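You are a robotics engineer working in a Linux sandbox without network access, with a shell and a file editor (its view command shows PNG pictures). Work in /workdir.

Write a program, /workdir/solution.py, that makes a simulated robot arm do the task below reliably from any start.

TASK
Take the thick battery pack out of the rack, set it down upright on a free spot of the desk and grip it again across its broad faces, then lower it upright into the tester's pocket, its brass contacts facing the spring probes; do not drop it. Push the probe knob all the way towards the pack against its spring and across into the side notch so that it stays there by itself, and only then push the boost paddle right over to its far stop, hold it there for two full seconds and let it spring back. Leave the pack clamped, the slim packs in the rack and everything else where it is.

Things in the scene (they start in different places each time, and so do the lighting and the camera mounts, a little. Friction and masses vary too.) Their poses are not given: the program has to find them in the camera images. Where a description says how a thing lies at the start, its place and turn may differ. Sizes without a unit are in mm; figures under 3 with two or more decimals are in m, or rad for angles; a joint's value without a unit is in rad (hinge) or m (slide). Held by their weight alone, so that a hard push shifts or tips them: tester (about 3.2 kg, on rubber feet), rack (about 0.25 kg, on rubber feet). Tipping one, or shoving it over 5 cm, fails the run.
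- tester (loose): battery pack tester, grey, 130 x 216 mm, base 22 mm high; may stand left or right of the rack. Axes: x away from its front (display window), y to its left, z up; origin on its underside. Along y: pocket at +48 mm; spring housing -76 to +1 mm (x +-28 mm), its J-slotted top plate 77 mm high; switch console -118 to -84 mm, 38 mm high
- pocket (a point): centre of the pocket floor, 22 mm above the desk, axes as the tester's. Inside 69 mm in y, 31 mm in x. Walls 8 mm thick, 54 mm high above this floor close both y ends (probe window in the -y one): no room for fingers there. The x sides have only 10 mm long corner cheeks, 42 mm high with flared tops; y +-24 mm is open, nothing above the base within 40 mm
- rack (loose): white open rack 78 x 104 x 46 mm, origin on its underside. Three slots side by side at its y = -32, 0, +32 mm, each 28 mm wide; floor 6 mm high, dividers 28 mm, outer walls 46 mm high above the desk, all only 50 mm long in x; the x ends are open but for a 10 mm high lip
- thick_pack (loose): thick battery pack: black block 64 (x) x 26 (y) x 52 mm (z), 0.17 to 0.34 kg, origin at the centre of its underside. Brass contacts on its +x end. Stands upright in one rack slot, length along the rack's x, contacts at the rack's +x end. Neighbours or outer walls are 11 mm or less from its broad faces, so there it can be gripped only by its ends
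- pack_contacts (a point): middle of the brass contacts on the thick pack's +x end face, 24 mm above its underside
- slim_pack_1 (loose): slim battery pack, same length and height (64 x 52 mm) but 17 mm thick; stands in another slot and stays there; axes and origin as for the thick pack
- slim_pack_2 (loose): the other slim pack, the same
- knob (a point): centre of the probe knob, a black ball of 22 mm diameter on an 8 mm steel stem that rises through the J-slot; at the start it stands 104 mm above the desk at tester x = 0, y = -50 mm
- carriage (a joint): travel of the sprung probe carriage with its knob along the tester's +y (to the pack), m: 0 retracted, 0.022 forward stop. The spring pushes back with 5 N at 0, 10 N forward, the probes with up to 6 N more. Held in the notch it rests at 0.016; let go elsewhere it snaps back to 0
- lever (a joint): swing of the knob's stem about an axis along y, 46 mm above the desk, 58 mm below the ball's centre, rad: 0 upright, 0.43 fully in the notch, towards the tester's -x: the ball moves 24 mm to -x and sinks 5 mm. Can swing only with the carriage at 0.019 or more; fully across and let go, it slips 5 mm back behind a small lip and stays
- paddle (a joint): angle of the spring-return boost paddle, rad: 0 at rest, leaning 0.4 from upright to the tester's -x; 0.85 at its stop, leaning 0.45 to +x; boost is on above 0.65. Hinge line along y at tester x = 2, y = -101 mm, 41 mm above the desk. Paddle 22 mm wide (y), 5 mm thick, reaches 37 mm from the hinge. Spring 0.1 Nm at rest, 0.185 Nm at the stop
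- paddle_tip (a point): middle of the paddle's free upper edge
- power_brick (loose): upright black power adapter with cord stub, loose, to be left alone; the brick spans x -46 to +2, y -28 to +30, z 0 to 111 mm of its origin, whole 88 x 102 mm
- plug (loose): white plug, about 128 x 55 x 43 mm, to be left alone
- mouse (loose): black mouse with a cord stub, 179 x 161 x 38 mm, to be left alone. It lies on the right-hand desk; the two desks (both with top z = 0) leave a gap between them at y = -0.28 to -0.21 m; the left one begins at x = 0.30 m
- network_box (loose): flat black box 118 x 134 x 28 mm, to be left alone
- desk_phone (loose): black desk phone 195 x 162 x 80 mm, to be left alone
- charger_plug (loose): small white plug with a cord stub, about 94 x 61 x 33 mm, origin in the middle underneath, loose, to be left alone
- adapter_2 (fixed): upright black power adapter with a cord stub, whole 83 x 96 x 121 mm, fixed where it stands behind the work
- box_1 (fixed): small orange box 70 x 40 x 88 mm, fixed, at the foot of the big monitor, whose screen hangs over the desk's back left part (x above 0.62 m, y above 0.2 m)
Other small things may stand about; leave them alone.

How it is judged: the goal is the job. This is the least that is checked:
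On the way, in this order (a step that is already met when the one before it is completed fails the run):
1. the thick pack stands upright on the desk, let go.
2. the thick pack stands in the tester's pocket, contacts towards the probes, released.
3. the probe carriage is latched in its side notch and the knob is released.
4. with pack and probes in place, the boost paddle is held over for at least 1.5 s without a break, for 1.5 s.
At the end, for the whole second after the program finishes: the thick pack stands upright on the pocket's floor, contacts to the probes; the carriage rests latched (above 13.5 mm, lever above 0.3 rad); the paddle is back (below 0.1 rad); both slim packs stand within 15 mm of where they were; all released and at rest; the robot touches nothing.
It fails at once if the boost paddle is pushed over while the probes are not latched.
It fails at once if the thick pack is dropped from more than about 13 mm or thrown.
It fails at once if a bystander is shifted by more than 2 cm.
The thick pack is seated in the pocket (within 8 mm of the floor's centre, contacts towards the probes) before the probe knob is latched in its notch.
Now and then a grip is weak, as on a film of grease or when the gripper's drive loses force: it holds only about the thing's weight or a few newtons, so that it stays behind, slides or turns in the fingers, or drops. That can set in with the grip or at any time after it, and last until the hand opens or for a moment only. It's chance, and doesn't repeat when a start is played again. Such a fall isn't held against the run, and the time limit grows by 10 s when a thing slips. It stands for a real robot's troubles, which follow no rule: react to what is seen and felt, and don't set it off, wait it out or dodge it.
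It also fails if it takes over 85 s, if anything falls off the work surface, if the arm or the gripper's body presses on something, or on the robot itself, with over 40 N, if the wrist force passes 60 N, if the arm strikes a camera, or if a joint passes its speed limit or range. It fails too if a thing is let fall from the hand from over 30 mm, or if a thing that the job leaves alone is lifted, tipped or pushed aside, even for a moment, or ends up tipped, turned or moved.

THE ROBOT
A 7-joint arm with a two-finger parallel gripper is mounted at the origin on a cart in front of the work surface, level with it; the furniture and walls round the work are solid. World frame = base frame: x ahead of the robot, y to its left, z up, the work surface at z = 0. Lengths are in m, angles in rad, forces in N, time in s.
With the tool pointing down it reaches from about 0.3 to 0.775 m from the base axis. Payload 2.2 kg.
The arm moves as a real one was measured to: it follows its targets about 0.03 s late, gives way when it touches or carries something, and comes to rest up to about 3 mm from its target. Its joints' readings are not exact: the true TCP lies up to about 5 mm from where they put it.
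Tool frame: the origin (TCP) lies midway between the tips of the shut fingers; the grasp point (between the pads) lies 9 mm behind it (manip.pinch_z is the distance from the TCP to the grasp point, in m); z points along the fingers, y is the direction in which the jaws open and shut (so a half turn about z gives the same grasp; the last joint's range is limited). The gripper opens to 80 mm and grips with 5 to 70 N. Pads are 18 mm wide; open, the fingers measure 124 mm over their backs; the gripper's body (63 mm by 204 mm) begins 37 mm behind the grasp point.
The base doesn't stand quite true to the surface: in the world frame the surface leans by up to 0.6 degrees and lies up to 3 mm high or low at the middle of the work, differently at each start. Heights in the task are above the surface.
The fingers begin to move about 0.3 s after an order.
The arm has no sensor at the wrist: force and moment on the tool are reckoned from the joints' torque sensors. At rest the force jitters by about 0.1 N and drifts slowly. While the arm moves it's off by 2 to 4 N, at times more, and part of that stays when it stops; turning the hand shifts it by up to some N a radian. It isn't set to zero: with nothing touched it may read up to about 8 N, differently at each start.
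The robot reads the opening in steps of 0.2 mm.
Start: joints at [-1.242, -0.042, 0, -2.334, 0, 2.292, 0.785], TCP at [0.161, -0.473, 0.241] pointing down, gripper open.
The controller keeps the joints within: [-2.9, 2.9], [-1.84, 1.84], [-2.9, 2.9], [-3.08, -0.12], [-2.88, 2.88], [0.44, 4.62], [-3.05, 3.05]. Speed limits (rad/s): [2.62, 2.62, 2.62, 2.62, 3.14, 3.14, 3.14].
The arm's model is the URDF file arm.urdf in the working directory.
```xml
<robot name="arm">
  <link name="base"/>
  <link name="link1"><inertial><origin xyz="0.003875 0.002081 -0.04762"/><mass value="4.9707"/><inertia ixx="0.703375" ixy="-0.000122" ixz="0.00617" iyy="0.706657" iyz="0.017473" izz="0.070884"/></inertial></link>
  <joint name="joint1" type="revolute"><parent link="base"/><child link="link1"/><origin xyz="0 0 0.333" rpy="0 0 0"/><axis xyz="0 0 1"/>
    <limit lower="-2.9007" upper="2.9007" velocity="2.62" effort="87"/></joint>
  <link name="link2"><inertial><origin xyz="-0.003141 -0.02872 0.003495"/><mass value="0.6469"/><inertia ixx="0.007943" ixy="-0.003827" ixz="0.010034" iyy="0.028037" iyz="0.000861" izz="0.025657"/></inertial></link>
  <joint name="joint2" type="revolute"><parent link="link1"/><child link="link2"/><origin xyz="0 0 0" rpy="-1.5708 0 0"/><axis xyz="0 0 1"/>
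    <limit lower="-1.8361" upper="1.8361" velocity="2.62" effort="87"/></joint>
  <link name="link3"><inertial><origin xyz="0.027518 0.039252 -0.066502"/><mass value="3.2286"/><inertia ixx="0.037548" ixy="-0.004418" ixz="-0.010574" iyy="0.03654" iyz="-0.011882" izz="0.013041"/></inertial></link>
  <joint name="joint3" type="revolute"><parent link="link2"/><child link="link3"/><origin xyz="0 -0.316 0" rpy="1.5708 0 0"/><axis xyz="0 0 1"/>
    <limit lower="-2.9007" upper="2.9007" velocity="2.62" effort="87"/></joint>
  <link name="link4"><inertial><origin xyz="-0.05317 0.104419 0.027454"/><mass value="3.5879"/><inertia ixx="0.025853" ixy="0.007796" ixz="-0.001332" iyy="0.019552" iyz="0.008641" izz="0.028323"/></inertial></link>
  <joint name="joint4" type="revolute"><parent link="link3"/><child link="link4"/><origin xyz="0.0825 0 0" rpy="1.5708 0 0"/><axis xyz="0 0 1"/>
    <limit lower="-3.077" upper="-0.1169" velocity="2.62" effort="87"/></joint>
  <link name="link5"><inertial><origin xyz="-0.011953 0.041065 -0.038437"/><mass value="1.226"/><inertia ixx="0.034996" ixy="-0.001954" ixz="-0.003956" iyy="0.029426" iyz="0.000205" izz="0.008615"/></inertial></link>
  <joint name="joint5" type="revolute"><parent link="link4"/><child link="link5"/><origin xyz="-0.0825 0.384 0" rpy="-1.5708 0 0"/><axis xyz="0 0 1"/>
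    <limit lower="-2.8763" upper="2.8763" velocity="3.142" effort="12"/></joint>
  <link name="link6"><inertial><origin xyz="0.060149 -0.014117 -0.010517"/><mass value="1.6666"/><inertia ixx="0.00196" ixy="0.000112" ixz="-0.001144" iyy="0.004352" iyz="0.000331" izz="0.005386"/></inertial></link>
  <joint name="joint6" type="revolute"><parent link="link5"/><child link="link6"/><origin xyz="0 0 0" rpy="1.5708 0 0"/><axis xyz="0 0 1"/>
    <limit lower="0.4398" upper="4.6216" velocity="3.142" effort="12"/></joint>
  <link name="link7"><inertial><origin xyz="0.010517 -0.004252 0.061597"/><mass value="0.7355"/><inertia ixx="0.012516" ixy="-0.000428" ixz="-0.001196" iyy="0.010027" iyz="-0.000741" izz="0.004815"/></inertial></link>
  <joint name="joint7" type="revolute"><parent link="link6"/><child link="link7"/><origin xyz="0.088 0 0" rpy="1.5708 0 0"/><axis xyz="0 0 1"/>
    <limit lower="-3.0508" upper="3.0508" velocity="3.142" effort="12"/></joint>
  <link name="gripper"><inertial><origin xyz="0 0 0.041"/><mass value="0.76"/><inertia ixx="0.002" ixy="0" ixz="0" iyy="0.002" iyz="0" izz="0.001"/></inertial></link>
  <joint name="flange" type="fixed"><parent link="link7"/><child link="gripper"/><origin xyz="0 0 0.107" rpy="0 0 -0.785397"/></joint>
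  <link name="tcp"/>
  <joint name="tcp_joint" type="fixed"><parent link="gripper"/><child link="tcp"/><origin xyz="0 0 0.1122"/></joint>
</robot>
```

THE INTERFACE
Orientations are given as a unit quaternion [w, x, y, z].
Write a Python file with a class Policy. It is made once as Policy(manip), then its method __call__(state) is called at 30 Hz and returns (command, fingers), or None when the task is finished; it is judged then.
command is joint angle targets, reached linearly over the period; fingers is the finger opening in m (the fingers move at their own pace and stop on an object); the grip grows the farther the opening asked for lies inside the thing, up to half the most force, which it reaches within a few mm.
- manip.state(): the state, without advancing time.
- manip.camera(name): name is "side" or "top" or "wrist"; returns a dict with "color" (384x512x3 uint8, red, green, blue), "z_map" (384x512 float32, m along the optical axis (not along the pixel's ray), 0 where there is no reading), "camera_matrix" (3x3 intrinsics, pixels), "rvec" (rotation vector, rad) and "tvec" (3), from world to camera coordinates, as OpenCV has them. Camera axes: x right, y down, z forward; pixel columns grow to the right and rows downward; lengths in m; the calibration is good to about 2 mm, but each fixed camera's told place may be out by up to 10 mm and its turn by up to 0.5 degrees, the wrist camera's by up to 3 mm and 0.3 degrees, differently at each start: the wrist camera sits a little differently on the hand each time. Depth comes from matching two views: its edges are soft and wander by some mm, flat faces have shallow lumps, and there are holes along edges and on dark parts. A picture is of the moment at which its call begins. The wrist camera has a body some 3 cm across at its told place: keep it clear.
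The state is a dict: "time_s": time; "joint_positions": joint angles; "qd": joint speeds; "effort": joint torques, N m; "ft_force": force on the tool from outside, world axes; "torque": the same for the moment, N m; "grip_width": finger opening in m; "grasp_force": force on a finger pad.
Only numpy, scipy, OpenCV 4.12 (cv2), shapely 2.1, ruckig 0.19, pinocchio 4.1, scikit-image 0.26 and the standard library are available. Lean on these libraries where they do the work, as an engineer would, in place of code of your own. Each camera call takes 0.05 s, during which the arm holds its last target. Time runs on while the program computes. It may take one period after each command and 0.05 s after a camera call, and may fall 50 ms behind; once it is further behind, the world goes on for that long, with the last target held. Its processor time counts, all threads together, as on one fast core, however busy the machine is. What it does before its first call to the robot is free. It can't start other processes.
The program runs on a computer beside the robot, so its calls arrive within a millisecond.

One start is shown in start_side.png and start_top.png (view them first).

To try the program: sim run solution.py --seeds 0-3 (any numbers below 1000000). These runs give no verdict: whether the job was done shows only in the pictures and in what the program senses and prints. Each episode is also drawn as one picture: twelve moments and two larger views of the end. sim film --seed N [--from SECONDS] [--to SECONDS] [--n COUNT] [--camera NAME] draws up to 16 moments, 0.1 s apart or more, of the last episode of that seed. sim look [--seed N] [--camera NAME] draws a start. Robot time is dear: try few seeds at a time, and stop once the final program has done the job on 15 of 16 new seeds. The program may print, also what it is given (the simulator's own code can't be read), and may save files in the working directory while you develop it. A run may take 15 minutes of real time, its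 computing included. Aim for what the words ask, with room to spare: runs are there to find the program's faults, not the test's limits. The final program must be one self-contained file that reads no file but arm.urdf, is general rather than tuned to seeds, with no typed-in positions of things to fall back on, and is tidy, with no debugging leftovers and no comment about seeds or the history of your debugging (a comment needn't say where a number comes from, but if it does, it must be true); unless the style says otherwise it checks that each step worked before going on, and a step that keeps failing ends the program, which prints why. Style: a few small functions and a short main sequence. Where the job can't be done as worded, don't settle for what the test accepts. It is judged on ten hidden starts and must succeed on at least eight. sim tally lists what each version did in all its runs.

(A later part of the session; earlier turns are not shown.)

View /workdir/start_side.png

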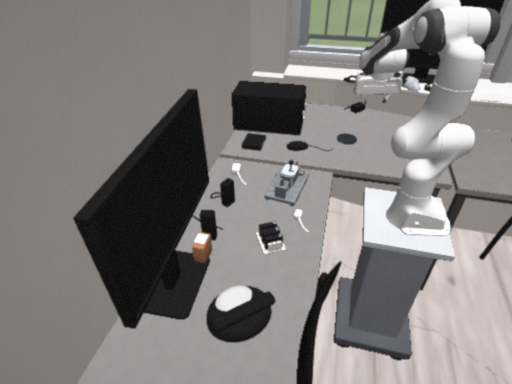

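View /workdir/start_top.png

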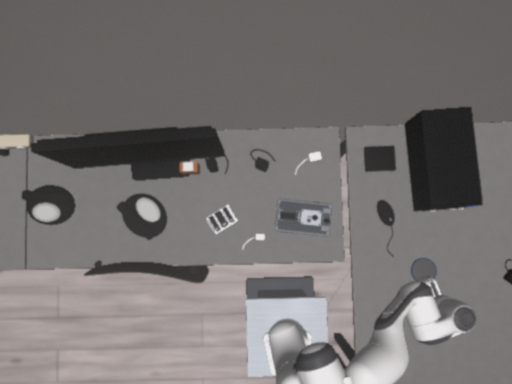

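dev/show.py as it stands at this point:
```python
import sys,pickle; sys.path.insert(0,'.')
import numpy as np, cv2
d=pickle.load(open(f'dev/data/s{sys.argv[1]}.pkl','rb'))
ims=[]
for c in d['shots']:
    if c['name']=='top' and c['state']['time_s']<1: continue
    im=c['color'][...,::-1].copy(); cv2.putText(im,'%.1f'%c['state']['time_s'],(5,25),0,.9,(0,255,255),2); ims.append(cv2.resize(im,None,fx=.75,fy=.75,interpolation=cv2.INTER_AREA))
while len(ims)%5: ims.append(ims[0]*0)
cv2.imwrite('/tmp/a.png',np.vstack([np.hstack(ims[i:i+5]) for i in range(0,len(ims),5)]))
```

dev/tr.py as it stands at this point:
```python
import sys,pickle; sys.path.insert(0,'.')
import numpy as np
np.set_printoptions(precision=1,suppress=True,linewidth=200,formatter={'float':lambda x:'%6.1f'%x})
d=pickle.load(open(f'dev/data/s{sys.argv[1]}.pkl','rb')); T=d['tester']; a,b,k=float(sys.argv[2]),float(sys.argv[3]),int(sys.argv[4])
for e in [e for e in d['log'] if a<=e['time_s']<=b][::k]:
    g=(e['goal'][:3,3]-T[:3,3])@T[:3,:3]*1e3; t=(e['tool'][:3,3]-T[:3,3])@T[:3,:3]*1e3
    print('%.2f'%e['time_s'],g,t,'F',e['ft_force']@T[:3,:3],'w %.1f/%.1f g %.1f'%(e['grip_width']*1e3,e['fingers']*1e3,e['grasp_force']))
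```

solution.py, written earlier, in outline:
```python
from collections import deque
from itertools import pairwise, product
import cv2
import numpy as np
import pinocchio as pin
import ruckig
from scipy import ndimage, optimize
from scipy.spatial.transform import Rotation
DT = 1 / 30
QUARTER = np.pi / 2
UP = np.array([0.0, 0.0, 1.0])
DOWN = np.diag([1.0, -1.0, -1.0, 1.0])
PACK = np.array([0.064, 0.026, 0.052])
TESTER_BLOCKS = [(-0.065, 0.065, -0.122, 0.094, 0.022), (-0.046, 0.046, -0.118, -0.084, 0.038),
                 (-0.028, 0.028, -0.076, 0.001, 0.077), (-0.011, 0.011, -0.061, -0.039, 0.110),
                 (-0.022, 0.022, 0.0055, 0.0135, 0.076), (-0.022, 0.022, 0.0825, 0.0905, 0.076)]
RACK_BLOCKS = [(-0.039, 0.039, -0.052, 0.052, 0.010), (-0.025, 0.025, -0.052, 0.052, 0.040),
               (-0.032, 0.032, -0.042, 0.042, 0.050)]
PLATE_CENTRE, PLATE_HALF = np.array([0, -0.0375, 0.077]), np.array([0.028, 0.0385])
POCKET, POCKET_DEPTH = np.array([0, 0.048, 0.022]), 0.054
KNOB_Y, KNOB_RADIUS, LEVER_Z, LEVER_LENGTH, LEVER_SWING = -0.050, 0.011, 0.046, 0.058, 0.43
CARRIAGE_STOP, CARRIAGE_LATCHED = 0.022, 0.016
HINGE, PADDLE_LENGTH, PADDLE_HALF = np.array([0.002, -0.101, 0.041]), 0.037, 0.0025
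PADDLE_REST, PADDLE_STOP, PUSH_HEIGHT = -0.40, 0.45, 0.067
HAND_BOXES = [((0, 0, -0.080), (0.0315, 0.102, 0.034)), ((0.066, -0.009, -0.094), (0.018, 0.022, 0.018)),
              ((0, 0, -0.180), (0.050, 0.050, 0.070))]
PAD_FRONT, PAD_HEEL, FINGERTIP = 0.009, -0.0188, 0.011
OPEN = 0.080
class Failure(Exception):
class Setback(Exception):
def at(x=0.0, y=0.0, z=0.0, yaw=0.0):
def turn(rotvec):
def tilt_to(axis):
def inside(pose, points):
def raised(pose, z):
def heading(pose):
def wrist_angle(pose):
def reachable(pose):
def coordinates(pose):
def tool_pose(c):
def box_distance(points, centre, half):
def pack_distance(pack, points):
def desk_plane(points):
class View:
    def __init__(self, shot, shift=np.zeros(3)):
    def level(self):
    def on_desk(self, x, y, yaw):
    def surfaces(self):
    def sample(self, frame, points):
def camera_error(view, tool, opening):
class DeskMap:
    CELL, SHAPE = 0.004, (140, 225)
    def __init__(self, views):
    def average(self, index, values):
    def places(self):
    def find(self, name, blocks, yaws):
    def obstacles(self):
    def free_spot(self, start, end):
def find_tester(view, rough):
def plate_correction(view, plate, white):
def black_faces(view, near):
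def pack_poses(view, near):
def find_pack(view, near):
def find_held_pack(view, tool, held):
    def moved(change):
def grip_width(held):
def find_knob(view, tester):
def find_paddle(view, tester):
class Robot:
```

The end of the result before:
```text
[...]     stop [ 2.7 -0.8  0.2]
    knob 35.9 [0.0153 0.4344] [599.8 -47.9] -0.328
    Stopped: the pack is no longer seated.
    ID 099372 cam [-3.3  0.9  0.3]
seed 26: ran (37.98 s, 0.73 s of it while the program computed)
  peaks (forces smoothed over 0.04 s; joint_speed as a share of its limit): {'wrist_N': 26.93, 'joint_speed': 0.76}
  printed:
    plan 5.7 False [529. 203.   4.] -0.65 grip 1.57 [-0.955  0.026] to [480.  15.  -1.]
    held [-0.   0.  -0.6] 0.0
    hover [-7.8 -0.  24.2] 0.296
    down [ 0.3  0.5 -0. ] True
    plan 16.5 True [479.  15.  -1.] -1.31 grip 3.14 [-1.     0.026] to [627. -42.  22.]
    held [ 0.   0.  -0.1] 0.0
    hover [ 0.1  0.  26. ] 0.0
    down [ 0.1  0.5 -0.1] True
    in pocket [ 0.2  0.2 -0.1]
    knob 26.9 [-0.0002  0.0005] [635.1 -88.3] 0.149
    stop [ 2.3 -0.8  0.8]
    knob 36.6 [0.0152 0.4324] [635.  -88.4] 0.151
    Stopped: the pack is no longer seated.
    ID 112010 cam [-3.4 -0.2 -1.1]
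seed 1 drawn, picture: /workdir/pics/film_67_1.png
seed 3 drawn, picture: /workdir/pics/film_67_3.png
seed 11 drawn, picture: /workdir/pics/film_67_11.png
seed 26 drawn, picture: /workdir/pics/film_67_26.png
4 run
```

```bash
cd /workdir; python dev/show.py 11; python dev/tr.py 11 28.3 35 3; python dev/tr.py 11 6 11 4;  python dev/tr.py 3 30.5 37 3; cat > dev/t5.py <<'E'
import sys,pickle,time; sys.path.insert(0,'.')
from solution import *
np.set_printoptions(precision=2,suppress=True,linewidth=160)
for s in sys.argv[1:]:
  d=pickle.load(open(f'dev/data/s{s}.pkl','rb')); W=[c for c in d['shots'] if c['name']=='wrist']
  for c in W[-2:]:
    e=min(d['log'],key=lambda e:abs(e['time_s']-c['state']['time_s'])); T=e['tool']; v=View(c,-T[:3,:3]@d['err']).level()
    print(s,[(z*1e3,inside(d['tester'],f[:3,3])*1e3) for f,z in black_faces(v,d['tester'][:2,3])])
E
python dev/t5.py 1 3 11 26
```

View /tmp/a.png

```text
28.32 [  -0.4  -51.6   95.1] [   0.1  -51.5   95.8] F [  -0.9    1.4   -0.1] w 40.1/40.0 g 0.0
28.42 [  -0.4  -51.6   95.1] [   0.1  -51.5   95.8] F [  -1.0    1.5   -0.1] w 40.1/13.0 g 0.0
28.52 [  -0.4  -51.6   95.1] [   0.1  -51.5   95.8] F [  -1.0    1.6   -0.1] w 40.1/13.0 g 0.0
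28.62 [  -0.4  -51.6   95.1] [   0.1  -51.5   95.8] F [  -1.2    1.7   -0.2] w 40.1/13.0 g 0.0
28.72 [  -0.4  -51.6   95.1] [   0.1  -51.5   95.8] F [  -1.2    1.7   -0.1] w 36.7/13.0 g 0.0
28.82 [  -0.4  -51.6   95.1] [   0.1  -51.5   95.8] F [  -1.1    1.6   -0.0] w 27.6/13.0 g 0.0
28.92 [  -0.4  -51.6   94.1] [   0.1  -51.5   95.8] F [  -1.2    1.6   -0.1] w 20.4/13.0 g 35.0
29.02 [  -0.4  -51.6   91.1] [  -0.0  -51.6   95.6] F [  -1.3    1.2    5.1] w 20.4/13.0 g 35.0
29.12 [  -0.5  -51.7   88.1] [   0.5  -51.6   95.4] F [  -1.7    1.3   10.0] w 20.4/13.0 g 35.0
29.22 [  -0.8  -51.9   85.4] [   1.4  -51.6   95.1] F [  -2.2    0.9   15.4] w 20.4/13.0 g 35.0
29.32 [  -1.1  -52.0   84.5] [   1.9  -51.6   94.9] F [  -2.8    0.7   18.9] w 20.4/13.0 g 35.0
29.42 [  -1.1  -50.8   84.5] [   1.9  -51.6   94.9] F [  -2.5    0.1   18.7] w 20.4/13.0 g 35.0
29.52 [  -1.1  -48.3   84.5] [   1.9  -51.3   95.0] F [  -2.3   -2.6   19.0] w 20.4/13.0 g 35.0
29.62 [  -1.1  -45.8   84.5] [   1.9  -50.9   94.9] F [  -2.4   -5.1   19.3] w 20.4/13.0 g 35.0
29.72 [  -1.1  -43.3   84.5] [   2.0  -49.3   95.0] F [  -2.8   -5.7   19.0] w 20.4/13.0 g 35.0
29.82 [  -1.1  -40.8   84.5] [   2.0  -46.7   95.0] F [  -2.3   -6.0   19.2] w 20.4/13.0 g 35.0
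29.92 [  -1.1  -38.3   84.5] [   2.0  -44.4   94.9] F [  -2.5   -6.2   19.1] w 20.4/13.0 g 35.0
30.02 [  -1.1  -35.8   84.5] [   2.0  -42.6   94.9] F [  -3.1   -6.3   19.2] w 20.4/13.0 g 35.0
30.12 [  -1.1  -33.3   84.5] [   2.0  -40.5   94.9] F [  -3.2   -7.3   19.3] w 20.4/13.0 g 35.0
30.22 [  -1.1  -30.8   84.5] [   2.0  -38.4   94.9] F [  -3.4   -8.4   18.9] w 20.4/13.0 g 35.0
30.32 [  -1.2  -28.3   84.5] [   2.0  -36.8   94.9] F [  -3.5  -10.0   19.3] w 20.4/13.0 g 35.0
30.42 [  -1.2  -25.8   84.5] [   2.1  -35.5   94.9] F [  -3.4  -10.7   19.2] w 20.4/13.0 g 35.0
30.52 [  -1.2  -23.3   84.5] [   2.1  -33.8   95.0] F [  -3.0  -11.6   19.6] w 20.4/13.0 g 35.0
30.62 [  -1.2  -22.9   84.5] [   2.1  -32.3   95.0] F [  -2.5  -11.4   19.9] w 20.4/13.0 g 35.0
30.72 [  -1.2  -21.9   84.5] [   2.1  -32.2   94.9] F [  -2.8  -11.8   19.9] w 20.4/13.0 g 35.0
30.82 [  -1.2  -20.9   84.5] [   2.1  -31.8   95.0] F [  -2.7  -12.4   20.4] w 20.4/13.0 g 35.0
30.92 [  -1.2  -19.9   84.5] [   2.1  -30.9   94.9] F [  -2.7  -13.1   20.4] w 20.4/13.0 g 35.0
31.02 [  -1.2  -18.9   84.5] [   2.1  -30.2   95.0] F [  -2.2  -13.4   20.3] w 20.4/13.0 g 35.0
31.12 [  -1.2  -17.9   84.5] [   2.1  -29.6   95.0] F [  -2.5  -14.0   20.5] w 20.4/13.0 g 35.0
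31.22 [  -1.2  -16.9   84.5] [   2.1  -28.9   95.0] F [  -2.7  -14.3   20.3] w 20.4/13.0 g 35.0
31.32 [  -1.2  -15.9   84.5] [   2.1  -28.2   95.0] F [  -3.0  -15.0   20.2] w 20.4/13.0 g 35.0
31.42 [  -1.2  -14.9   84.5] [   2.1  -27.6   95.0] F [  -3.0  -15.7   20.4] w 20.4/13.0 g 35.0
31.52 [  -1.2  -14.2   84.5] [   2.2  -27.5   95.0] F [  -3.2  -16.6   20.3] w 20.4/13.0 g 35.0
31.62 [  -2.5  -14.2   84.3] [   2.1  -27.5   95.0] F [  -3.1  -16.5   20.4] w 20.4/13.0 g 35.0
31.72 [  -5.4  -14.2   84.0] [   1.9  -27.5   94.8] F [  -1.7  -16.7   22.8] w 20.4/13.0 g 35.0
31.82 [  -8.4  -14.2   83.6] [   0.4  -27.4   94.8] F [   0.4  -16.9   22.3] w 20.4/13.0 g 35.0
31.92 [ -12.1  -14.2   82.9] [  -2.7  -27.5   94.8] F [   0.1  -17.3   23.6] w 20.4/13.0 g 35.0
32.02 [ -17.4  -14.3   81.6] [  -6.8  -27.4   94.3] F [   0.5  -15.3   20.6] w 20.4/13.0 g 35.0
32.12 [ -21.0  -14.3   80.5] [ -13.4  -27.2   91.8] F [  -2.5  -17.9   21.9] w 20.4/13.0 g 35.0
32.22 [ -23.8  -14.3   79.4] [ -19.1  -27.2   88.9] F [  -5.1  -16.6   18.5] w 20.4/13.0 g 35.0
32.32 [ -26.5  -14.3   78.4] [ -22.4  -27.3   86.8] F [  -5.0  -17.2   16.8] w 20.4/13.0 g 35.0
32.42 [ -27.7  -14.3   77.9] [ -24.1  -26.6   85.4] F [  -3.1  -17.4   16.1] w 20.4/13.0 g 35.0
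32.52 [ -27.8  -14.3   77.9] [ -24.0  -26.0   85.3] F [  -2.2  -15.2   15.3] w 20.4/13.0 g 35.0
32.62 [ -27.8  -14.3   77.9] [ -24.0  -26.0   85.4] F [  -2.3  -15.3   15.6] w 20.4/13.0 g 35.0
32.72 [ -27.7  -14.5   78.0] [ -24.0  -26.0   85.3] F [  -2.2  -15.3   15.7] w 20.4/13.0 g 35.0
32.82 [ -27.6  -16.3   79.0] [ -24.0  -26.0   85.4] F [  -2.0  -14.8   14.6] w 20.4/13.0 g 35.0
32.92 [ -27.4  -18.9   80.4] [ -23.9  -26.9   85.5] F [  -2.3  -13.1   12.5] w 20.4/13.0 g 35.0
33.02 [ -27.1  -21.5   81.8] [ -23.8  -29.3   85.6] F [  -1.2  -11.5    9.5] w 20.4/13.0 g 35.0
33.12 [ -26.9  -24.2   83.2] [ -23.7  -31.5   85.8] F [  -1.3  -10.3    6.7] w 20.4/13.0 g 35.0
33.22 [ -26.7  -26.8   84.6] [ -23.7  -33.3   85.9] F [  -0.8   -8.3    3.4] w 20.4/13.0 g 35.0
33.32 [ -26.5  -29.5   86.0] [ -23.6  -33.6   86.0] F [   0.6   -5.2   -0.1] w 20.4/13.0 g 35.0
33.42 [ -26.3  -32.1   87.4] [ -23.6  -33.9   86.1] F [   2.0   -2.1   -3.4] w 20.4/13.0 g 35.0
33.52 [ -26.0  -34.6   88.7] [ -23.6  -34.1   86.2] F [   3.0    1.7   -6.3] w 20.4/13.0 g 35.0
33.62 [ -26.0  -35.4   89.1] [ -23.5  -34.3   86.3] F [   3.6    3.7   -8.3] w 20.4/13.0 g 35.0
33.72 [ -26.0  -35.4   89.1] [ -23.5  -34.3   86.3] F [   3.7    3.4   -8.2] w 20.4/40.0 g 35.0
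33.82 [ -26.0  -35.4   89.1] [ -23.5  -34.3   86.3] F [   3.7    3.6   -8.3] w 20.4/40.0 g 35.0
33.92 [ -26.0  -35.4   89.1] [ -23.5  -34.2   86.3] F [   3.6    3.4   -8.4] w 20.4/40.0 g 35.0
34.02 [ -26.0  -35.4   89.1] [ -23.6  -34.4   86.5] F [   0.0    2.6   -2.9] w 21.6/40.0 g 0.6
34.12 [ -26.0  -35.4   89.1] [ -24.4  -35.4   88.6] F [  -0.9    0.2   -0.9] w 29.8/40.0 g 0.0
34.22 [ -26.0  -35.4   89.1] [ -24.7  -35.7   89.7] F [  -0.2    0.9   -0.5] w 38.1/40.0 g 0.0
34.32 [ -26.0  -35.4   90.5] [ -25.2  -35.8   89.3] F [  -0.8    1.0   -1.5] w 39.9/40.0 g 0.0
34.42 [ -26.0  -35.4   96.1] [ -25.0  -35.7   90.2] F [  -1.0    0.7   -2.3] w 39.9/40.0 g 0.0
34.52 [ -26.0  -35.4  104.9] [ -24.7  -35.5   96.6] F [  -0.3    1.4   -2.3] w 40.1/40.0 g 0.0
34.62 [ -26.0  -35.5  113.4] [ -25.0  -35.4  108.4] F [  -0.6    1.4   -2.7] w 40.1/40.0 g 0.0
34.72 [ -26.0  -35.5  118.2] [ -25.9  -35.6  118.1] F [  -1.0    1.9   -1.3] w 40.1/40.0 g 0.0
34.82 [ -26.0  -35.5  119.1] [ -26.6  -35.6  120.4] F [  -0.2    2.4   -1.7] w 40.1/40.0 g 0.0
34.92 [ -26.0  -35.5  119.3] [ -27.5  -35.8  118.9] F [  -0.9    2.3   -2.1] w 40.1/80.0 g 0.0
6.02 [-159.0  181.2  105.0] [-158.1  183.9  105.5] F [  -0.0    3.7   -0.8] w 80.0/80.0 g 0.0
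6.15 [-159.2  180.3   98.2] [-159.5  179.4  104.7] F [  -1.2    3.4    0.3] w 80.0/80.0 g 0.0
6.28 [-159.2  180.3   86.3] [-160.3  179.1   94.8] F [  -1.6    3.3    1.0] w 80.0/80.0 g 0.0
6.42 [-159.2  180.3   77.5] [-159.9  179.6   79.8] F [  -0.2    3.9   -1.1] w 80.0/80.0 g 0.0
6.55 [-159.2  180.3   75.9] [-158.9  180.4   75.0] F [  -1.2    3.9   -0.8] w 80.0/80.0 g 0.0
6.68 [-159.2  180.3   75.3] [-158.1  181.2   76.9] F [  -1.1    4.7   -0.5] w 80.0/80.0 g 0.0
6.82 [-159.2  180.3   69.1] [-159.2  180.5   75.5] F [  -1.4    5.0   -1.3] w 80.0/80.0 g 0.0
6.95 [-159.2  180.3   58.7] [-160.1  179.7   66.1] F [  -0.7    5.3   -1.4] w 80.0/80.0 g 0.0
7.08 [-159.1  180.4   48.0] [-159.6  180.0   52.5] F [  -1.1    4.9   -0.9] w 80.0/80.0 g 0.0
7.22 [-159.1  180.4   37.5] [-159.1  180.4   43.0] F [  -1.8    4.0   -0.7] w 80.0/80.0 g 0.0
7.35 [-159.1  180.4   31.5] [-159.2  180.4   33.9] F [  -0.2    4.2   -1.2] w 80.0/80.0 g 0.0
7.48 [-159.1  180.4   30.9] [-158.8  180.6   29.7] F [  -0.6    3.1   -1.0] w 80.0/56.0 g 0.0
7.62 [-159.1  180.4   30.9] [-157.8  181.4   31.1] F [   0.0    2.8   -0.4] w 80.0/56.0 g 0.0
7.75 [-159.1  180.4   30.9] [-158.0  181.3   31.0] F [   0.0    2.8   -0.6] w 80.0/56.0 g 0.0
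7.88 [-159.1  180.4   30.9] [-158.0  181.3   31.0] F [   0.1    3.0   -0.9] w 73.8/56.0 g 0.0
8.02 [-159.1  180.4   30.9] [-158.0  181.3   31.0] F [  -0.2    3.0   -0.7] w 63.7/56.0 g 35.0
8.15 [-159.1  180.4   33.5] [-158.0  181.3   31.1] F [   0.4    2.9   -2.4] w 63.7/56.0 g 35.0
8.28 [-159.1  180.4   39.8] [-158.5  180.8   33.8] F [   0.9    2.0   -3.4] w 63.7/56.0 g 35.0
8.42 [-159.1  180.4   42.9] [-158.7  180.7   42.3] F [   0.0    2.4   -2.8] w 63.7/56.0 g 35.0
8.69 [-159.1  180.4   43.1] [-160.1  179.8   42.7] F [  -1.0    3.5   -4.4] w 63.7/56.0 g 35.0
8.82 [-159.1  180.4   47.6] [-159.9  179.9   43.0] F [  -1.0    3.1   -5.0] w 63.7/56.0 g 35.0
8.96 [-159.2  180.3   62.4] [-158.1  181.0   50.4] F [  -1.4    2.6   -5.6] w 63.7/56.0 g 35.0
9.09 [-159.2  180.3   83.0] [-157.8  181.2   71.6] F [  -0.5    3.3   -3.3] w 63.7/56.0 g 35.0
9.22 [-159.2  179.9  100.9] [-158.3  180.7   94.3] F [  -0.3    3.4   -1.8] w 63.7/56.0 g 35.0
9.36 [-158.7  175.3  109.0] [-158.7  178.9  107.3] F [  -0.2    5.0   -1.8] w 63.7/56.0 g 35.0
9.49 [-157.1  161.5  109.9] [-158.0  169.9  108.6] F [  -1.4    4.8   -3.7] w 63.7/56.0 g 35.0
9.62 [-154.5  138.8  109.9] [-154.7  150.0  106.9] F [  -0.3    4.7   -3.9] w 63.7/56.0 g 35.0
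9.76 [-151.4  112.6  109.8] [-151.3  122.9  107.6] F [  -0.1    4.5   -2.0] w 63.7/56.0 g 35.0
9.89 [-148.4   86.3  109.8] [-148.6   96.1  108.0] F [  -3.1    1.7   -2.4] w 63.7/56.0 g 35.0
10.03 [-145.6   62.3  109.8] [-145.9   70.6  107.5] F [  -1.9    3.0   -3.4] w 63.7/56.0 g 35.0
10.16 [-143.7   46.0  109.4] [-143.4   49.1  107.7] F [   0.7    0.3   -1.2] w 63.7/56.0 g 35.0
10.29 [-143.0   39.6  103.7] [-142.8   38.7  106.7] F [   1.4    1.3   -1.0] w 63.7/56.0 g 35.0
10.43 [-142.8   38.8   88.2] [-144.3   38.1   98.6] F [   0.2    2.9   -2.5] w 63.7/56.0 g 35.0
10.56 [-142.8   38.8   69.3] [-145.5   38.2   77.2] F [   0.1    1.2   -4.1] w 63.7/56.0 g 35.0
10.69 [-142.7   38.8   55.1] [-145.0   38.3   57.2] F [   0.7    1.3   -4.5] w 63.7/56.0 g 35.0
10.82 [-142.7   38.8   50.8] [-144.0   38.6   48.8] F [   1.0    1.2   -4.9] w 63.7/56.0 g 35.0
30.51 [  -0.2  -50.2   95.2] [   0.5  -49.9   95.8] F [  -0.5   -0.6    0.1] w 40.1/40.0 g 0.0
30.61 [  -0.2  -50.2   95.2] [   0.5  -49.9   95.8] F [  -0.4   -0.6   -0.1] w 40.1/13.0 g 0.0
30.71 [  -0.2  -50.2   95.2] [   0.4  -50.0   95.8] F [  -0.4   -0.6    0.0] w 40.1/13.0 g 0.0
30.81 [  -0.2  -50.2   95.2] [   0.4  -50.0   95.8] F [  -0.5   -0.3   -0.2] w 40.1/13.0 g 0.0
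30.91 [  -0.2  -50.2   95.2] [   0.4  -50.0   95.8] F [  -0.6   -0.5    0.0] w 40.1/13.0 g 0.0
31.01 [  -0.2  -50.2   95.2] [   0.4  -50.0   95.8] F [  -0.6   -0.5    0.1] w 33.7/13.0 g 0.0
31.11 [  -0.2  -50.2   95.2] [   0.4  -50.0   95.8] F [  -0.4   -0.3    0.3] w 24.4/13.0 g 0.0
31.21 [  -0.2  -50.2   93.2] [   0.5  -50.3   95.7] F [  -0.4   -0.5    1.2] w 20.4/13.0 g 35.0
31.31 [  -0.2  -50.2   90.2] [   0.4  -50.3   95.5] F [  -0.7   -1.3    6.9] w 20.4/13.0 g 35.0
31.41 [  -0.3  -50.4   87.2] [   1.2  -50.3   95.3] F [  -1.3   -1.6   13.0] w 20.4/13.0 g 35.0
31.51 [  -0.6  -50.7   85.1] [   2.2  -50.3   95.1] F [  -1.1   -1.9   18.2] w 20.4/13.0 g 35.0
31.61 [  -0.6  -50.2   85.1] [   2.4  -50.3   95.0] F [  -1.6   -1.9   19.3] w 20.4/13.0 g 35.0
31.71 [  -0.6  -47.9   85.1] [   2.4  -50.1   95.0] F [  -1.7   -4.3   19.8] w 20.4/13.0 g 35.0
31.81 [  -0.6  -45.4   85.1] [   2.6  -49.6   95.0] F [  -2.4   -6.5   20.8] w 20.4/13.0 g 35.0
31.91 [  -0.6  -42.9   85.1] [   2.5  -47.5   95.0] F [  -1.8   -6.8   20.0] w 20.4/13.0 g 35.0
32.01 [  -0.6  -40.4   85.1] [   2.5  -44.8   95.0] F [  -1.4   -6.3   20.4] w 20.4/13.0 g 35.0
32.11 [  -0.6  -37.9   85.1] [   2.5  -42.7   95.0] F [  -1.5   -7.1   20.4] w 20.4/13.0 g 35.0
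32.21 [  -0.6  -35.4   85.1] [   2.5  -40.7   95.0] F [  -1.7   -7.4   20.1] w 20.4/13.0 g 35.0
32.31 [  -0.6  -32.9   85.1] [   2.5  -38.6   95.0] F [  -3.0   -9.4   20.5] w 20.4/13.0 g 35.0
32.41 [  -0.6  -30.4   85.1] [   2.6  -36.8   95.0] F [  -3.2   -9.8   20.5] w 20.4/13.0 g 35.0
32.51 [  -0.6  -27.9   85.1] [   2.6  -35.1   95.0] F [  -3.8  -11.5   21.0] w 20.4/13.0 g 35.0
32.61 [  -0.6  -25.4   85.1] [   2.6  -33.5   95.0] F [  -3.8  -13.1   21.0] w 20.4/13.0 g 35.0
32.71 [  -0.6  -23.7   85.1] [   2.6  -31.7   95.0] F [  -3.6  -14.1   21.9] w 20.4/13.0 g 35.0
32.81 [  -0.6  -22.9   85.1] [   2.6  -30.7   95.0] F [  -3.9  -14.3   22.5] w 20.4/13.0 g 35.0
32.91 [  -0.6  -21.9   85.1] [   2.6  -30.6   95.0] F [  -3.7  -14.7   22.5] w 20.4/13.0 g 35.0
33.01 [  -0.6  -20.9   85.1] [   2.6  -29.9   95.0] F [  -3.9  -14.8   22.8] w 20.4/13.0 g 35.0
33.11 [  -0.6  -19.9   85.1] [   2.6  -29.1   95.0] F [  -3.6  -14.7   23.4] w 20.4/13.0 g 35.0
33.21 [  -0.6  -18.9   85.1] [   2.7  -28.4   95.0] F [  -3.8  -15.3   23.1] w 20.4/13.0 g 35.0
33.31 [  -0.6  -17.9   85.1] [   2.7  -27.8   95.0] F [  -3.7  -15.5   22.8] w 20.4/13.0 g 35.0
33.41 [  -0.6  -16.9   85.1] [   2.7  -27.1   95.0] F [  -3.8  -16.7   23.1] w 20.4/13.0 g 35.0
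33.51 [  -0.6  -15.9   85.1] [   2.7  -26.5   95.0] F [  -4.3  -17.5   23.1] w 20.4/13.0 g 35.0
33.61 [  -0.6  -15.2   85.1] [   2.7  -26.4   95.0] F [  -4.3  -18.6   23.3] w 20.4/13.0 g 35.0
33.71 [  -1.9  -15.2   85.0] [   2.7  -26.4   95.0] F [  -4.2  -18.6   23.3] w 20.4/13.0 g 35.0
33.81 [  -4.8  -15.2   84.6] [   2.4  -26.3   94.9] F [  -2.5  -19.6   25.7] w 20.4/13.0 g 35.0
33.91 [  -7.7  -15.2   84.2] [   1.3  -26.3   94.9] F [  -0.9  -19.4   25.9] w 20.4/13.0 g 35.0
34.01 [ -11.5  -15.2   83.6] [  -1.5  -26.3   94.8] F [  -1.3  -19.2   26.3] w 20.4/13.0 g 35.0
34.11 [ -16.8  -15.2   82.3] [  -5.9  -26.1   94.3] F [  -0.1  -18.7   23.4] w 20.4/13.0 g 35.0
34.21 [ -20.4  -15.2   81.1] [ -12.8  -26.0   91.5] F [  -3.4  -18.4   25.2] w 20.4/13.0 g 35.0
34.31 [ -23.2  -15.2   80.1] [ -19.1  -26.0   88.2] F [  -6.2  -18.8   22.5] w 20.4/13.0 g 35.0
34.41 [ -25.9  -15.2   79.0] [ -22.5  -26.1   85.9] F [  -7.1  -17.1   20.6] w 20.4/13.0 g 35.0
34.51 [ -27.1  -15.2   78.6] [ -23.7  -26.0   85.1] F [  -3.7  -17.8   18.7] w 20.4/13.0 g 35.0
34.61 [ -27.2  -15.2   78.6] [ -23.7  -26.1   85.0] F [  -3.2  -17.5   18.9] w 20.4/13.0 g 35.0
34.71 [ -27.2  -15.2   78.6] [ -23.7  -26.1   85.0] F [  -3.1  -17.3   18.9] w 20.4/13.0 g 35.0
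34.81 [ -27.2  -15.2   78.6] [ -23.7  -26.1   85.0] F [  -3.1  -17.3   18.8] w 20.4/13.0 g 35.0
34.91 [ -27.1  -16.4   79.2] [ -23.7  -26.1   85.0] F [  -3.2  -17.4   18.3] w 20.4/13.0 g 35.0
35.01 [ -26.9  -18.9   80.6] [ -23.7  -26.4   85.1] F [  -2.0  -14.4   14.2] w 20.4/13.0 g 35.0
35.11 [ -26.7  -21.5   82.1] [ -23.7  -27.5   85.2] F [  -1.1  -12.8   11.4] w 20.4/13.0 g 35.0
35.21 [ -26.5  -24.1   83.6] [ -23.5  -30.2   85.4] F [  -0.4  -11.7    7.9] w 20.4/13.0 g 35.0
35.31 [ -26.3  -26.7   85.1] [ -23.5  -32.4   85.5] F [  -0.9  -10.5    4.6] w 20.4/13.0 g 35.0
35.41 [ -26.1  -29.3   86.5] [ -23.3  -33.9   85.7] F [   0.9   -6.3    0.1] w 20.4/13.0 g 35.0
35.51 [ -25.9  -31.9   88.0] [ -23.3  -34.0   85.8] F [   1.9   -3.4   -3.0] w 20.4/13.0 g 35.0
35.61 [ -25.7  -33.8   89.1] [ -23.0  -34.3   86.0] F [   3.5    0.4   -6.6] w 20.4/13.0 g 35.0
35.71 [ -25.7  -34.1   89.2] [ -23.0  -34.4   86.1] F [   4.0    1.1   -7.4] w 20.4/13.0 g 35.0
35.81 [ -25.7  -34.1   89.2] [ -23.0  -34.4   86.1] F [   4.2    1.1   -7.5] w 20.4/40.0 g 35.0
35.91 [ -25.7  -34.1   89.2] [ -23.0  -34.4   86.1] F [   4.2    1.1   -7.4] w 20.4/40.0 g 35.0
36.01 [ -25.7  -34.1   89.2] [ -23.0  -34.3   86.1] F [   4.1    0.9   -7.4] w 20.4/40.0 g 35.0
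36.11 [ -25.7  -34.1   89.2] [ -23.4  -34.3   86.9] F [  -0.1    0.1    0.1] w 23.9/40.0 g 0.0
36.21 [ -25.7  -34.1   89.2] [ -24.5  -33.5   89.6] F [  -1.9    0.7    0.9] w 33.0/40.0 g 0.0
36.31 [ -25.7  -34.1   89.4] [ -24.8  -33.7   89.9] F [  -1.7    0.7    0.4] w 39.1/40.0 g 0.0
36.41 [ -25.7  -34.0   91.9] [ -25.2  -33.9   89.6] F [  -1.8    1.0    0.5] w 39.9/40.0 g 0.0
36.51 [ -25.7  -34.0   98.9] [ -24.8  -33.8   91.6] F [  -1.8    1.3   -1.2] w 40.1/40.0 g 0.0
36.61 [ -25.7  -33.9  108.0] [ -24.4  -33.6  100.2] F [  -0.4    0.2   -0.5] w 40.1/40.0 g 0.0
36.71 [ -25.7  -33.9  115.6] [ -24.8  -33.6  112.2] F [  -0.4    0.5    0.2] w 40.1/40.0 g 0.0
36.81 [ -25.6  -33.9  118.9] [ -25.8  -33.9  119.7] F [  -1.0   -0.1    1.0] w 40.1/40.0 g 0.0
36.91 [ -25.6  -33.9  119.2] [ -26.5  -34.2  120.1] F [  -1.2   -0.1    0.2] w 40.1/40.0 g 0.0
1 [(array([63.37, 25.67]), array([ 0.15, 47.72, 73.99])), (array([15.79, 15.37]), array([  0.34, -49.85, 113.98]))]
1 [(array([65.1 , 41.72]), array([ 1.42, 50.47, 73.97])), (array([15.63, 15.08]), array([-21.51, -34.55, 108.8 ]))]
3 [(array([63.59, 25.66]), array([ 0.17, 47.64, 73.94])), (array([16.11, 15.47]), array([  1.71, -49.66, 113.82]))]
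3 [(array([65.59, 42.08]), array([ 2.4 , 50.8 , 73.93])), (array([15.33, 15.28]), array([-22.27, -33.64, 108.89]))]
11 [(array([63.94, 25.15]), array([ 0.38, 46.92, 73.91])), (array([16.18, 15.81]), array([  0.92, -50.65, 113.79]))]
11 [(array([65.07, 42.62]), array([ 0.72, 50.87, 73.97]))]
26 [(array([64.1 , 25.62]), array([ 0.34, 47.89, 73.88])), (array([15.9 , 15.36]), array([  1.37, -49.19, 113.94]))]
26 [(array([66.73, 43.32]), array([ 1.77, 51.61, 73.91])), (array([16.63, 15.46]), array([-22.13, -34.  , 108.68]))]
```

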